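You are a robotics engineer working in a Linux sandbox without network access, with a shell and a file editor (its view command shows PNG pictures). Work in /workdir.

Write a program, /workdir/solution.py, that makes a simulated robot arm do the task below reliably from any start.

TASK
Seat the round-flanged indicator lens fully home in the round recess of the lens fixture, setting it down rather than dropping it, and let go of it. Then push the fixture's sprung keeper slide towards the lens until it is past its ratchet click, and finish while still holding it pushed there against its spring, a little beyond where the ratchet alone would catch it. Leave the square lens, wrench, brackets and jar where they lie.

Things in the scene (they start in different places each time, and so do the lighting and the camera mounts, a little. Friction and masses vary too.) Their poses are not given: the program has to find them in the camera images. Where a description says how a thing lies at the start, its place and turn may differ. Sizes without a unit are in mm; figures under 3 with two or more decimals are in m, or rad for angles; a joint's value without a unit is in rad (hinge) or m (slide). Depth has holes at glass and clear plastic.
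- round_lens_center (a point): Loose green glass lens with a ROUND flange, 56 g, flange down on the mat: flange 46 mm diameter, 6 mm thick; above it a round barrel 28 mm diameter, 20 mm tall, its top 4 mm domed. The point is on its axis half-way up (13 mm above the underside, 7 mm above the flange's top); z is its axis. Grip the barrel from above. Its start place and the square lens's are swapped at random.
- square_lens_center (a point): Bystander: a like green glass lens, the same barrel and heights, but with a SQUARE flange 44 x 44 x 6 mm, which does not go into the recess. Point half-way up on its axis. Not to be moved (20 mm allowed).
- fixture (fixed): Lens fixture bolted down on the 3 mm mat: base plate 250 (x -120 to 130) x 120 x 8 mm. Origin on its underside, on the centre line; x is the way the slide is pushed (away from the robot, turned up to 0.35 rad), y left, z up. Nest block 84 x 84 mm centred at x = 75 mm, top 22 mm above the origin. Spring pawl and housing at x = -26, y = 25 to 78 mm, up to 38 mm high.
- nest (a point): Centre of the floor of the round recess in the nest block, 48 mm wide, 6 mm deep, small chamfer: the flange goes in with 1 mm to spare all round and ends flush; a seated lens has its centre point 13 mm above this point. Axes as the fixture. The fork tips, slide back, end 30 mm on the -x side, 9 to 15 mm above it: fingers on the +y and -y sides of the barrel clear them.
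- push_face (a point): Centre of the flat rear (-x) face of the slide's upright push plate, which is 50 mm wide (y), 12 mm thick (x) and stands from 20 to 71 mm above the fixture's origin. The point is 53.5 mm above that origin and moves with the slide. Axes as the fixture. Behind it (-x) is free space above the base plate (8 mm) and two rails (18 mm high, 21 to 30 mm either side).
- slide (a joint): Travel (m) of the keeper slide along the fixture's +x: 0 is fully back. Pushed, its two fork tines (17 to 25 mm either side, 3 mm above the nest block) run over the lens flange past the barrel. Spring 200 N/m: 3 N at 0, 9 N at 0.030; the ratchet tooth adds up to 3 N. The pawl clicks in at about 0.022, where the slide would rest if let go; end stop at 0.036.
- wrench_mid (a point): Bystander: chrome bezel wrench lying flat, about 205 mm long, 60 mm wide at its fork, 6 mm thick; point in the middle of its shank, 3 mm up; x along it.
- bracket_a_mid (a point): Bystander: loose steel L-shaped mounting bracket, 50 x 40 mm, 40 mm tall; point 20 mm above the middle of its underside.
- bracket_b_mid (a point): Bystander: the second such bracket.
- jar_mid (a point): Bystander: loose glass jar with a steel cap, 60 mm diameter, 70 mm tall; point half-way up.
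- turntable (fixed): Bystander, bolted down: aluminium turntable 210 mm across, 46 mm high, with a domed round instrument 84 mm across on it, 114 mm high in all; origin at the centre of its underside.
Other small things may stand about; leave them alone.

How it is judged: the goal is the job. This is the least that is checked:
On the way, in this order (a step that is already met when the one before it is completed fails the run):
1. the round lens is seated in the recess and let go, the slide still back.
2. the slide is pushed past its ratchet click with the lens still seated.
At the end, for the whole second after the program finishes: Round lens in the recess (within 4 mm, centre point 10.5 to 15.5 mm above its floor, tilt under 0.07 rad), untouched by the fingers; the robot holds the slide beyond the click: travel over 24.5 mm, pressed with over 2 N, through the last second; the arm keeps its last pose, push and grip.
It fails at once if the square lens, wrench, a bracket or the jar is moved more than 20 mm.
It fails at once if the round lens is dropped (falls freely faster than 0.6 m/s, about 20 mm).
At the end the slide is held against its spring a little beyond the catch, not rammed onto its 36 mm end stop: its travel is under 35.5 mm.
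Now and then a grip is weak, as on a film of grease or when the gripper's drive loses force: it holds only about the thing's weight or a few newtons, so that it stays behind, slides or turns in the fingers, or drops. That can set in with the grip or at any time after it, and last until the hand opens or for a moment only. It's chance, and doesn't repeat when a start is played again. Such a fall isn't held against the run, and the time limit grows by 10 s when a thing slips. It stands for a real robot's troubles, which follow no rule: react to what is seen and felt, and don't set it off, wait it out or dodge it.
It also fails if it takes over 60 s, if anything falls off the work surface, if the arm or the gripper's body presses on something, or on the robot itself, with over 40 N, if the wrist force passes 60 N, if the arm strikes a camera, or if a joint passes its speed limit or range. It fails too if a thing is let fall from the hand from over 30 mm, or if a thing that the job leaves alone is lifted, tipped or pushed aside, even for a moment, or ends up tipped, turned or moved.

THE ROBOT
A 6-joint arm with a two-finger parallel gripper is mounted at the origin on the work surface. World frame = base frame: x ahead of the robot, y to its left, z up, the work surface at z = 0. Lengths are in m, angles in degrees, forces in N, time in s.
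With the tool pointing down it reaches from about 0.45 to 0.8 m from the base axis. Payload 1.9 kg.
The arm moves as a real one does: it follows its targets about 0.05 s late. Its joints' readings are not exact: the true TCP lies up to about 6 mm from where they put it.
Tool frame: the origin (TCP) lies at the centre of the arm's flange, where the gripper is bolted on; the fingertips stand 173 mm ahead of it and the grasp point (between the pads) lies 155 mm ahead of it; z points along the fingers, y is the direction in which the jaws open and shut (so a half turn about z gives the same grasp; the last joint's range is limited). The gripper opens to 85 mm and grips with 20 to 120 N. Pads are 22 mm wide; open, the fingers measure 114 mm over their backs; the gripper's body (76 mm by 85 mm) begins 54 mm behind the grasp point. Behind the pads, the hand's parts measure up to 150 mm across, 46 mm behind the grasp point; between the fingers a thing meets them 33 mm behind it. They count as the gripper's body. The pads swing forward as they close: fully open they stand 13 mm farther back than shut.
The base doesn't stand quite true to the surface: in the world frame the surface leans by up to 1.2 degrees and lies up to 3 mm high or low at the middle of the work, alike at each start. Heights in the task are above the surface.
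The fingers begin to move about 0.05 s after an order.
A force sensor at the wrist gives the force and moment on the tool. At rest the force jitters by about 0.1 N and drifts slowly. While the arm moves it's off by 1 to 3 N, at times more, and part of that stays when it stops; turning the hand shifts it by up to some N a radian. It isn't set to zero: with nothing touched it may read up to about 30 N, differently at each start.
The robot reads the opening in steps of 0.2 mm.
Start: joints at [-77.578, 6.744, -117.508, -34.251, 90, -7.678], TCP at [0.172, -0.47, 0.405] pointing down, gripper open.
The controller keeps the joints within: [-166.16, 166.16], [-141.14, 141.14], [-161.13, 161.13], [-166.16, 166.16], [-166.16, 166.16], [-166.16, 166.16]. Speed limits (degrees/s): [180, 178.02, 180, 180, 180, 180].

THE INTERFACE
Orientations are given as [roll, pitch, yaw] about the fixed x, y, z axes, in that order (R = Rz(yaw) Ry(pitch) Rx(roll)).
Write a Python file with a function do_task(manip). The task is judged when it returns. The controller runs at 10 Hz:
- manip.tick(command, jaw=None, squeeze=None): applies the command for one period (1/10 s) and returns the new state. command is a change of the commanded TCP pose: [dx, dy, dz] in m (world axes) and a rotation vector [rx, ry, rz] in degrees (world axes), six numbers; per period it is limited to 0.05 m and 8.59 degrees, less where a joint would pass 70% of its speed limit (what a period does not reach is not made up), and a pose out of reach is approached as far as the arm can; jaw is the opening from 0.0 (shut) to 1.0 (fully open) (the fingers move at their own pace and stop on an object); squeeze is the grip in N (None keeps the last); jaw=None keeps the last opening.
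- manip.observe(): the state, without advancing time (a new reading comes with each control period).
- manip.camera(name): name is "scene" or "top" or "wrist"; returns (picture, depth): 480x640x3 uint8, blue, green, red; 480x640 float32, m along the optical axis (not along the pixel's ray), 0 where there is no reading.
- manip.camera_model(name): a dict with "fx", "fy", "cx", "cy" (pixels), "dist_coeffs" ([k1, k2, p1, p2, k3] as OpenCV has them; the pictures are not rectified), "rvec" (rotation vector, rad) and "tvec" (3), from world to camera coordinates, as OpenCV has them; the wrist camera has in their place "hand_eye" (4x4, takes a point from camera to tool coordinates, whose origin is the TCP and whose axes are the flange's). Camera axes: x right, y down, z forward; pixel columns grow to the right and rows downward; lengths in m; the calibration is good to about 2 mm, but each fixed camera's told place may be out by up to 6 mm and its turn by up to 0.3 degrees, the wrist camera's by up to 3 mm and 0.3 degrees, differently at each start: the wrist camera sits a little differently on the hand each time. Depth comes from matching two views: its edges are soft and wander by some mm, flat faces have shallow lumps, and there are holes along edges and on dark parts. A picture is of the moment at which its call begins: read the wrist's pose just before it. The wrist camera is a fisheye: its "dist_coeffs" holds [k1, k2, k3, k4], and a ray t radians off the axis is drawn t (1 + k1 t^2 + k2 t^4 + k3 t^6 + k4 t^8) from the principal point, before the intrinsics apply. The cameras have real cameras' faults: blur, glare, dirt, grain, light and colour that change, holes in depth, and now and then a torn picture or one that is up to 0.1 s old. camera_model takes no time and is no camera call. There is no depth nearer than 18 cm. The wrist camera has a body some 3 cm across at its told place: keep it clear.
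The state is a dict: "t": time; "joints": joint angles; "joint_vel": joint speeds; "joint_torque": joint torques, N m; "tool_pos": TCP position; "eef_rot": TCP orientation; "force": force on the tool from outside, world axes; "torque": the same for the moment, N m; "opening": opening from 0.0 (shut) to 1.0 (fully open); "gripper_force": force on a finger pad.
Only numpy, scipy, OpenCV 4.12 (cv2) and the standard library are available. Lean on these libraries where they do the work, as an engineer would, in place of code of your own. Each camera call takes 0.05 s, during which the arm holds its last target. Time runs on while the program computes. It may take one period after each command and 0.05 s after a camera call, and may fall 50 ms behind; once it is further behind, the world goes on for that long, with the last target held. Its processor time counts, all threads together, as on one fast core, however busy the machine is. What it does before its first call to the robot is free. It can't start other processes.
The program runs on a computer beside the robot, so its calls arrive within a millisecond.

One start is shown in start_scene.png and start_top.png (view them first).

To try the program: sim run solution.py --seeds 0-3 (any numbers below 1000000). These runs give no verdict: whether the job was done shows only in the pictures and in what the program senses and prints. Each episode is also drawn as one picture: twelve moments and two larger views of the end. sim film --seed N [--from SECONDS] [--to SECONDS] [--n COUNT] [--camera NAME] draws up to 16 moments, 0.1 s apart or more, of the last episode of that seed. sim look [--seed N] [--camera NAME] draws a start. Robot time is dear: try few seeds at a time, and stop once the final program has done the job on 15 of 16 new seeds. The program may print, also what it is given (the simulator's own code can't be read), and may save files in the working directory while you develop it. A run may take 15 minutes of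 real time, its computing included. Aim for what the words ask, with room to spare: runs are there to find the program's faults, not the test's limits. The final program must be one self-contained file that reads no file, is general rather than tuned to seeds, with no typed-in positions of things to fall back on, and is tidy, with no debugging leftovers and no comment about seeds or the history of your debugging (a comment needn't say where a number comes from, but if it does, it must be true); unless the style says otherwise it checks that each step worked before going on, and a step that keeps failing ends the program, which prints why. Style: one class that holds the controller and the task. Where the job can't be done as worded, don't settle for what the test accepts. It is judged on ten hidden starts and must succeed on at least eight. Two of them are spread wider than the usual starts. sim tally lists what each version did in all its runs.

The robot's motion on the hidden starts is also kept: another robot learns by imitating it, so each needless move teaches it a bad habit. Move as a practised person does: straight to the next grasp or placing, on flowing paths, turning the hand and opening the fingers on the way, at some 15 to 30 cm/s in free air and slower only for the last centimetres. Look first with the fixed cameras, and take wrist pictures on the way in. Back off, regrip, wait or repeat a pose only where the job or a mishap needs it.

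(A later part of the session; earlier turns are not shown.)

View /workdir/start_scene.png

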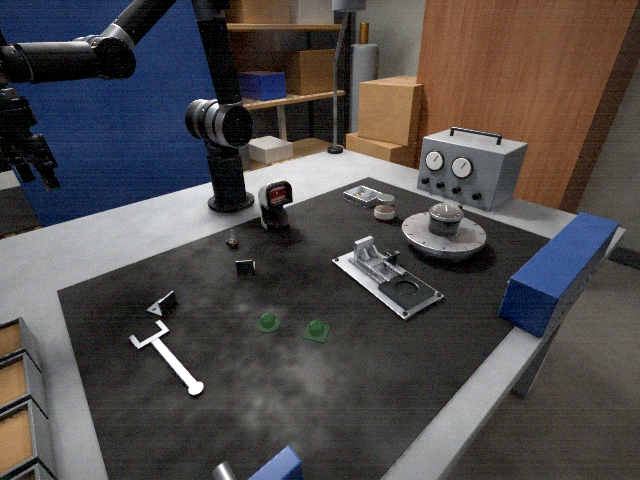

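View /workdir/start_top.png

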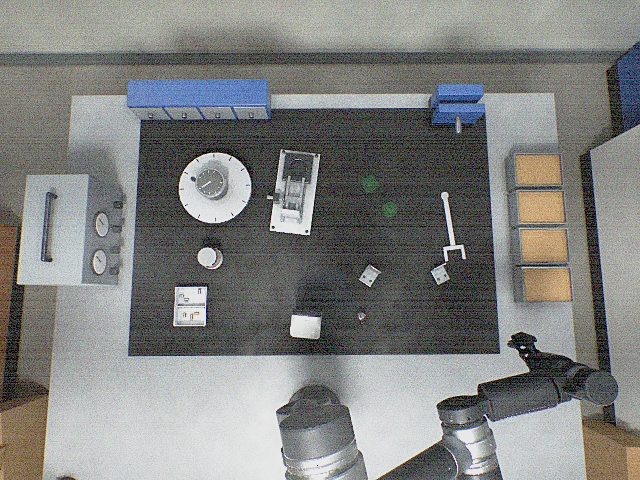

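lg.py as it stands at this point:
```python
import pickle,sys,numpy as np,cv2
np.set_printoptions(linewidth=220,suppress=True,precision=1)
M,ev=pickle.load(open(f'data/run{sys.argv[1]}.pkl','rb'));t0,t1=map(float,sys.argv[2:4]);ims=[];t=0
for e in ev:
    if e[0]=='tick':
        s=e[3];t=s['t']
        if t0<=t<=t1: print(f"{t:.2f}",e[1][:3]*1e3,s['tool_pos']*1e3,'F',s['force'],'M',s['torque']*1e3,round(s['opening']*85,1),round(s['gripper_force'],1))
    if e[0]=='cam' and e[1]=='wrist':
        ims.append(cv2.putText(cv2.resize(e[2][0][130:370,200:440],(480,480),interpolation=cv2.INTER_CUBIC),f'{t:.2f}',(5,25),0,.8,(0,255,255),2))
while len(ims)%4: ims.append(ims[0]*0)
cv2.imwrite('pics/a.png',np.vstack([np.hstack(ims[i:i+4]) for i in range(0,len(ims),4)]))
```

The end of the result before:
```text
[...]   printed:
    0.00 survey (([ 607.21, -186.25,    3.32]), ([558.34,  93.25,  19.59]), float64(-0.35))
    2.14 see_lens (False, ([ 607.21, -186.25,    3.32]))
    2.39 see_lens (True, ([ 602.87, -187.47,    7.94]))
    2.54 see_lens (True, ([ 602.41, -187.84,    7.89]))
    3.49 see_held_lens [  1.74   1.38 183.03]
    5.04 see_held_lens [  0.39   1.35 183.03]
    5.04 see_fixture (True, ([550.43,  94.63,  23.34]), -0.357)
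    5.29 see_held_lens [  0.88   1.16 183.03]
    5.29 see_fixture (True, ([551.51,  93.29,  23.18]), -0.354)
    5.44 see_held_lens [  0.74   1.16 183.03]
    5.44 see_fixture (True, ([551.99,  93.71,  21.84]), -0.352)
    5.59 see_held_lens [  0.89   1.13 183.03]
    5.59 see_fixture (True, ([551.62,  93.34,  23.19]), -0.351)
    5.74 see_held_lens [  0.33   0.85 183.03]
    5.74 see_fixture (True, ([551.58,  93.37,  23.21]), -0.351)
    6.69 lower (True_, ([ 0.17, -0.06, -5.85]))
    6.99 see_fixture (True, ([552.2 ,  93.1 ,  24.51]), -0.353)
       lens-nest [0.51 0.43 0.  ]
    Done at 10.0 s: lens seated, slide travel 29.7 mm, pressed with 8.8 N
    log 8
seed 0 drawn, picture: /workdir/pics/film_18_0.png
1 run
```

```bash
cd /workdir; python3 lg.py 8 3.3 10.1 | cut -c1-150; cp pics/a.png pics/b.png; python3 lg.py 7 5.6 9.6| cut -c1-150; cp pics/a.png pics/c.png;  python3 lg.py 6 0 0; python3 -c "
import cv2,numpy as np
cv2.imwrite('pics/c.png',np.vstack([cv2.imread('pics/a.png')[:960],cv2.imread('pics/c.png')[:960]]))"; python3 ev.py 2 3 4 5 6 7 8
```

View /workdir/pics/a.png

View /workdir/pics/b.png

View /workdir/pics/c.png

```text
3.39 [0. 0. 0.] [ 602.  -187.7  190.7] F [-1.3  4.3 -8.8] M [102.8  60.5  32. ] 35.3 0.0
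3.49 [0. 0. 0.] [ 602.  -187.7  190.9] F [-5.3  5.9 -2.7] M [376.8 866.1  44.7] 25.7 39.3
3.64 [0. 0. 7.] [ 602.1 -187.8  192.9] F [ -1.7   4.3 -11.2] M [94.7 98.2 30.7] 25.7 39.4
3.74 [ 0.  0. 14.] [ 602.4 -187.9  203.1] F [ -1.5   3.9 -10.7] M [103.   94.6  39.6] 26.8 14.7
3.84 [-0.5  2.9 16.5] [ 602.5 -187.9  221.1] F [-0.3  4.5 -9.1] M [71.  79.7 36.8] 27.0 12.6
3.94 [-1.6  9.1  9.7] [ 601.2 -184.5  237.2] F [-1.3  4.1 -9.4] M [39.5 80.9 48.9] 27.0 12.6
4.04 [-2.4 13.7  5.2] [ 598.8 -172.9  244.2] F [-1.1  3.7 -8.4] M [56.1 87.1 32.2] 27.0 12.6
4.14 [-3.6 20.4  1.7] [ 595.4 -154.   244.7] F [ -1.1   2.5 -10.3] M [79.9 90.4 32.7] 27.0 12.6
4.24 [-4.9 27.4 -0. ] [ 591.1 -129.2  244.6] F [-0.6  3.3 -8.7] M [53.5 72.3 27.2] 27.0 12.6
4.34 [-4.9 27.6 -0. ] [ 586.1 -100.7  244.1] F [ -1.7   3.8 -10.3] M [80.2 77.3 41. ] 27.0 12.6
4.44 [-4.9 27.6 -0. ] [581.2 -72.7 244.1] F [-1.2  4.1 -9.6] M [88.2 70.5 45.8] 27.0 12.6
4.54 [-4.9 27.6 -0. ] [576.4 -45.1 244.1] F [ -0.3   5.4 -10.2] M [80.2 76.7 24.8] 27.0 12.6
4.64 [-4.9 27.6 -0. ] [571.5 -17.5 244.2] F [ 0.   4.5 -9.7] M [79.1 73.3 33. ] 27.0 12.6
4.74 [-4.6 25.7 -0. ] [566.8   9.3 244.1] F [-0.9  3.5 -9. ] M [78.3 80.6 29.8] 27.0 12.6
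4.84 [-3.9 22.  -0. ] [562.5  33.2 244.2] F [-1.4  4.  -9.6] M [97.2 78.8 25. ] 27.0 12.6
4.94 [-3.2 18.2 -0.2] [559.   53.2 244.1] F [-0.4  4.5 -8.7] M [89.1 83.6 42.7] 27.0 12.6
5.04 [-2.5 14.2 -2. ] [556.2  69.4 244.2] F [ -1.5   4.  -10.3] M [103.6  90.8  27.1] 27.0 12.6
5.19 [-3.5 11.6 -4.9] [553.9  81.8 243.8] F [-1.1  2.4 -9.1] M [29.9 53.6 36.7] 27.0 12.6
5.29 [-1.7  6.2 -6. ] [550.9  91.  237. ] F [-0.9  4.  -9.8] M [107.4  90.7  24.1] 27.0 12.6
5.44 [ 0.   1.3 -5.8] [549.7  94.9 229.3] F [-1.3  4.2 -8.8] M [91.7 82.4 25.4] 27.0 12.6
5.59 [ 0.4  0.2 -5.3] [549.9  95.2 223.6] F [-1.7  4.7 -8.7] M [94.8 78.3 43.4] 27.0 12.6
5.74 [-0.1 -0.2 -4.2] [550.   95.2 218.6] F [-1.   4.1 -8.8] M [94.8 77.1 45.7] 27.0 12.6
5.89 [ 0.2  0.  -2. ] [550.   95.2 215.4] F [-1.2  4.1 -9.1] M [87.8 85.2 34. ] 27.0 12.6
5.99 [ 0.  0. -2.] [550.1  95.2 213.8] F [-1.   4.6 -9.3] M [92.3 89.8 34.8] 27.0 12.6
6.09 [-0.1 -0.  -2. ] [550.3  95.2 212. ] F [-1.   4.3 -9.3] M [38.6 83.5 39.7] 27.0 12.5
6.19 [-0.2 -0.  -2. ] [550.4  95.1 210.2] F [-0.9  2.6 -8.5] M [-200.9   30.    35.5] 27.0 12.5
6.29 [-0.2  0.1 -2. ] [550.4  95.2 208.4] F [-1.6  3.9 -9.1] M [86.1 80.9 25.3] 27.0 12.7
6.39 [-0. -0. -2.] [550.3  95.4 206.3] F [-1.4  4.1 -8.1] M [ 81.9 109.6  26.2] 27.0 12.6
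6.49 [ 0.1 -0.1 -2. ] [550.3  95.4 204.4] F [-1.6  4.4 -7.7] M [115.6  67.5  43.8] 27.0 12.6
6.59 [-0. -0. -2.] [550.2  95.4 202.3] F [-1.3  4.5 -7.7] M [186.3  54.5  29.3] 27.1 12.6
6.69 [ 0.1  0.  -2. ] [550.3  95.4 200.4] F [-2.7  4.3  1. ] M [226.1 314.9  53.4] 27.1 16.5
6.79 [0. 0. 0.] [550.8  95.4 200. ] F [-1.5  3.7 -8.4] M [ 15.1 110.   30.3] 33.2 0.2
6.89 [0. 0. 0.] [550.7  95.5 199.9] F [-1.4  4.5 -8.7] M [ 96.2 106.7  41.4] 43.9 0.0
6.99 [0. 0. 7.] [550.6  95.4 200.8] F [-1.2  4.3 -9.6] M [ 90.7 100.4  40. ] 44.0 0.0
7.14 [ 0.  0. 14.] [550.7  95.4 211.3] F [-1.5  4.8 -9. ] M [78.1 83.7 31.8] 44.0 0.0
7.24 [-1.8  0.6 19.5] [550.4  95.4 228.8] F [ -0.9   4.7 -10.1] M [90.4 65.9 43.9] 44.0 0.0
7.34 [-7.9  2.8 13.2] [546.6  96.9 249.2] F [ 0.8  3.7 -7.6] M [74.8 38.6 16.8] 44.0 0.0
7.44 [-12.4   4.4   8.1] [536.2 100.5 260.5] F [-1.4  5.4 -8.8] M [75.2 48.  26.3] 38.1 0.0
7.54 [-18.    6.3   4.5] [520.5 105.9 264.6] F [-0.6  4.8 -9.4] M [90.9 83.3 30.7] 23.3 0.0
7.64 [-25.1   8.8   0.9] [498.8 113.6 266.8] F [-1.   3.7 -8.9] M [80.4 52.4 41.2] 8.4 0.0
7.74 [-26.4   9.3  -0.2] [472.3 122.9 266.4] F [-1.7  4.9 -8.7] M [105.  94.  38.] 0.0 0.0
7.84 [-24.2   8.5  -0.2] [446.5 132.  265.8] F [-0.9  4.8 -8.7] M [93.8 99.7 32.5] 0.0 0.0
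7.94 [-20.6   7.3  -0.1] [424.  140.  265.6] F [-1.8  4.9 -8. ] M [ 89.4 105.6  49.4] 0.0 0.0
8.04 [-17.    6.   -0.8] [405.4 146.6 265.4] F [-1.6  4.5 -9.2] M [100.6  92.7  31.6] 0.0 0.0
8.14 [-11.5   4.1  -6.4] [391.4 151.7 263.7] F [-2.2  3.9 -8.5] M [101.8 109.2  40.1] 0.0 0.0
8.24 [ -3.7   1.4 -10.5] [384.  154.5 256.7] F [-1.4  4.5 -8. ] M [ 72.7 121.1  22.6] 0.0 0.0
8.34 [  0.1   0.1 -10. ] [382.7 155.1 245. ] F [-1.7  3.6 -8.1] M [ 74.3 115.4  31.3] 0.0 0.0
8.44 [ 1.6 -0.5 -7.2] [383.4 155.3 235. ] F [-1.7  3.9 -9.1] M [92.5 87.6 36.8] 0.0 0.0
8.54 [ 3.5 -1.2 -4.1] [384.2 155.2 228. ] F [-1.7  4.5 -9.5] M [ 94.  129.   31.2] 0.0 0.0
8.64 [ 5.3 -1.9 -1. ] [388.7 153.7 226.1] F [-1.7  3.2 -9.6] M [ 97.2 116.2  37.2] 0.0 0.0
8.74 [ 2.3 -0.9  0. ] [394.  151.8 227.5] F [-0.5  4.3 -8.5] M [88.1 64.8 29.9] 0.0 0.0
8.84 [ 2.3 -0.9  0. ] [396.1 150.4 227.1] F [-1.6  4.4 -9.1] M [94.8 98.9 45.4] 0.0 0.0
8.94 [ 2.3 -0.9  0. ] [398.4 149.3 227. ] F [-1.7  4.1 -8.9] M [102.9  94.4  45.7] 0.0 0.0
9.04 [ 2.3 -0.9  0. ] [400.9 148.2 226.8] F [-1.5  4.1 -8.5] M [90.4 92.8 35. ] 0.0 0.0
9.14 [ 2.3 -0.9  0. ] [403.1 147.4 226.5] F [-4.6  5.4 -5.1] M [241.4 660.1  40. ] -0.0 1.8
9.24 [ 3.8 -1.4  0. ] [406.  146.3 226.3] F [-5.4  6.1 -4.8] M [367.9 759.2  27.5] -0.0 2.1
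9.34 [ 3.8 -1.4  0. ] [409.8 145.  226.3] F [-11.6   6.2   1.8] M [ 351.2 1874.3    2.5] 0.0 5.3
9.44 [ 3.8 -1.4  0. ] [413.3 143.7 226.3] F [-14.3   6.6   4.3] M [ 387.1 2260.8   -8.7] 0.0 6.4
9.54 [ 3.8 -1.4  0. ] [417.  142.4 226.3] F [-10.2   6.   -0.2] M [ 355.9 1645.8    4.4] 0.0 4.7
9.64 [ 3.8 -1.4  0. ] [421.  141.  226.3] F [-7.3  6.3 -3.1] M [ 545.6 1248.9   27.3] -0.0 3.7
9.74 [ 3.8 -1.4  0. ] [424.8 139.6 226.3] F [-8.8  7.5 -2.4] M [ 648.9 1354.8   23.5] -0.0 4.1
9.84 [ 2.6 -1.   0. ] [428.  138.5 226.4] F [-9.2  8.  -1.9] M [ 695.2 1457.    38.7] -0.0 4.4
9.94 [ 1.2 -0.4  0. ] [429.9 137.8 226.4] F [-9.6  8.2 -2.1] M [ 717.2 1478.7   22.3] -0.0 4.5
10.04 [0. 0. 0.] [430.4 137.6 226.4] F [-9.9  8.  -1.9] M [ 712.  1514.6   21.6] -0.0 4.6
5.62 [ 0.4  0.1 -2. ] [678.6   5.4 216.6] F [-0.  -4.2 -0.7] M [-71.    1.8 -42.5] 25.7 39.3
5.72 [ 0.1 -0.  -2. ] [679.    5.4 215.3] F [-0.2 -4.1  0.2] M [-91.3 -29.7 -40.1] 25.7 39.3
5.83 [-0.3  0.  -2. ] [679.2   5.7 214.2] F [-0.4 -4.2  0.3] M [-68.9 -12.8 -46.4] 25.7 39.3
5.92 [-0.2 -0.1 -2. ] [679.2   5.8 212.8] F [-0.3 -4.1 -0. ] M [-74.5  28.2 -42.4] 25.7 39.3
6.03 [-0.2 -0.  -2. ] [679.2   5.9 211. ] F [-1.1 -3.8  0.4] M [-35.5 211.7 -49.4] 25.7 39.3
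6.12 [-0.1 -0.  -2. ] [679.2   5.9 209. ] F [-1.5 -3.8  0.1] M [-20.5 274.4 -52.6] 25.7 39.3
6.22 [-0.  0. -2.] [679.2   5.9 207.3] F [-9.  -3.7 15.5] M [  25.1 1644.8  -71.8] 25.7 40.8
6.33 [0. 0. 0.] [679.    5.9 206.7] F [ 0.2 -4.   1.1] M [-82.5 -34.1 -62.2] 31.7 0.0
6.42 [0. 0. 0.] [678.9   5.9 205.9] F [ 0.  -4.   0.8] M [-95.1 -28.7 -39.5] 43.7 0.0
6.53 [0. 0. 7.] [678.6   5.9 206.4] F [ 0.  -3.9 -0.1] M [-90.  -13.3 -45.5] 44.0 0.0
6.67 [ 0.  0. 14.] [678.2   5.9 215.8] F [-0.2 -4.4 -0.8] M [-81.7  -8.1 -38.2] 44.0 0.0
6.78 [-3.1  0.7 18.4] [677.    6.  233.5] F [ 0.3 -5.4  0.5] M [-98.7 -29.8 -41.6] 44.0 0.0
6.88 [-9.2  2.  11.9] [671.4   6.8 252.6] F [ 0.8 -5.   1.2] M [-86.8 -58.2 -45.8] 38.1 0.0
6.97 [-13.9   3.    7.3] [659.3   9.3 261.4] F [-0.3 -4.5  2.1] M [-98.7  -9.4 -38.8] 23.3 0.0
7.08 [-19.9   4.3   3.8] [642.   13.  265.7] F [ 0.  -3.9  1.2] M [-89.5 -44.3 -47.8] 8.4 0.0
7.17 [-27.1   5.8   0.3] [618.4  18.1 267.5] F [ 0.6 -4.2  1.4] M [-96.4 -46.4 -37.4] 0.0 0.0
7.28 [-27.4   5.9  -0.2] [590.1  24.2 266.8] F [ 1.  -3.5  1.9] M [-92.6  -6.  -58.7] 0.0 0.0
7.38 [-24.3   5.2  -0.2] [563.8  29.9 266.4] F [-0.3 -3.5  0.6] M [-76.7   9.1 -56.2] 0.0 0.0
7.47 [-20.6   4.4  -0.1] [541.5  34.8 266.4] F [-0.1 -3.8 -0.1] M [-84.1   0.7 -39.5] 0.0 0.0
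7.58 [-16.7   3.6  -1.6] [523.   38.8 265.9] F [ 0.1 -3.8  0.6] M [-75.9  11.6 -45.5] 0.0 0.0
7.67 [-10.3   2.2  -7.6] [509.7  41.7 262.8] F [ 0.3 -3.3  0.1] M [-75.8  22.7 -49.3] 0.0 0.0
7.78 [ -2.5   0.6 -10.9] [503.5  43.1 255.4] F [ 0.4 -3.7  0.7] M [-71.5   5.9 -62.1] 0.0 0.0
7.88 [ 0.4 -0.  -9.5] [503.1  43.2 244.2] F [ 0.2 -3.6  1. ] M [-73.7   0.  -39.2] 0.0 0.0
7.97 [ 2.1 -0.4 -6.6] [503.6  43.2 234.3] F [-0.5 -4.2  1.3] M [-86.7  10.3 -52.7] 0.0 0.0
8.07 [ 3.8 -0.8 -3.3] [506.   43.1 227.9] F [-0.8 -3.6  0.4] M [-78.5  13.2 -32.1] 0.0 0.0
8.18 [ 4.7 -1.  -0.6] [511.4  42.9 227.5] F [-0.8 -3.8 -0.4] M [-80.8  -1.4 -56.4] 0.0 0.0
8.28 [ 2.4 -0.5  0. ] [515.9  42.6 228.7] F [ 0.3 -4.2  0.5] M [-77.  -20.6 -45.3] 0.0 0.0
8.38 [ 2.4 -0.5  0. ] [518.   42.1 228.4] F [-0.1 -4.  -0.1] M [-73.4  -2.6 -62.3] 0.0 0.0
8.47 [ 2.4 -0.5  0. ] [520.3  41.  228. ] F [-0.3 -3.7  0.4] M [-79.  -14.7 -45.2] 0.0 0.0
8.57 [ 2.4 -0.5  0. ] [522.8  40.1 227.7] F [-3.  -1.4  3.7] M [347.5 507.1 -32.2] 0.0 1.7
8.68 [ 3.9 -0.8  0. ] [525.9  39.4 227.5] F [-3.9 -0.7  4. ] M [472.3 613.1 -15.6] -0.0 2.1
8.78 [ 3.9 -0.8  0. ] [529.9  38.5 227.5] F [-9.8  0.3 10. ] M [ 740.9 1644.6  -18.4] 0.0 5.3
8.88 [ 3.9 -0.8  0. ] [533.7  37.8 227.5] F [-11.7   0.3  11.4] M [ 720.4 2023.2  -21.5] 0.0 6.4
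8.97 [ 3.9 -0.8  0. ] [537.6  37.  227.6] F [-7.4  0.6  8.4] M [ 667.3 1294.6  -17.8] 0.0 4.3
9.07 [ 3.9 -0.8  0. ] [541.6  36.1 227.5] F [-6.7  1.1  6. ] M [ 775.  1129.2  -12.6] 0.0 3.7
9.18 [ 3.9 -0.8  0. ] [545.6  35.3 227.6] F [-6.9  0.9  6.2] M [ 769.  1241.9  -26.9] 0.0 4.1
9.28 [ 2.6 -0.6  0. ] [548.9  34.7 227.6] F [-7.9  0.9  6.3] M [ 810.7 1337.9   -6.5] 0.0 4.4
9.38 [ 1.1 -0.2  0. ] [550.7  34.3 227.6] F [-8.4  1.2  7.2] M [ 808.  1383.9   -8.3] 0.0 4.5
9.47 [0. 0. 0.] [551.2  34.2 227.6] F [-8.4  1.1  7.2] M [ 791.7 1409.3  -12.6] 0.0 4.6
2 False travel 30.2 tip x -55.7 [ -77.3    6.8 -145.9  -86.8   89.9  -28.5] [  7.5  58.  -78.4 -34.2  90.1   5.3]
3 True travel 28.6 tip x -54.3 [ -77.4    5.2 -133.   -76.9   89.9   -7.4] [ 13.   49.1 -99.9 -34.2  90.   30.3]
4 True travel 29.8 tip x -55.8 [ -77.3    6.2 -145.3  -87.3   90.    -9.9] [  -4.1   49.  -104.6  -34.3   90.    13.4]
5 True travel 28.2 tip x -58.9 [ -77.3    6.7 -127.7  -72.7   90.   -26.6] [  7.5  52.  -89.9 -34.3  90.   16.9]
6 True travel 28.6 tip x -56.4 [ -77.3    6.7 -137.9  -79.6   90.   -33.6] [   0.2   47.8 -100.4  -34.3   90.     5.8]
7 False travel 29.0 tip x -56.0 [ -77.3    6.8 -128.4  -72.6   90.   -24.8] [ -2.7  52.1 -89.5 -34.2  90.    9.2]
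8 True travel 30.2 tip x -53.6 [ -77.3    6.3 -146.8  -88.1   89.9   -7.4] [  12.8   49.7 -100.4  -34.2   90.    32.8]
```

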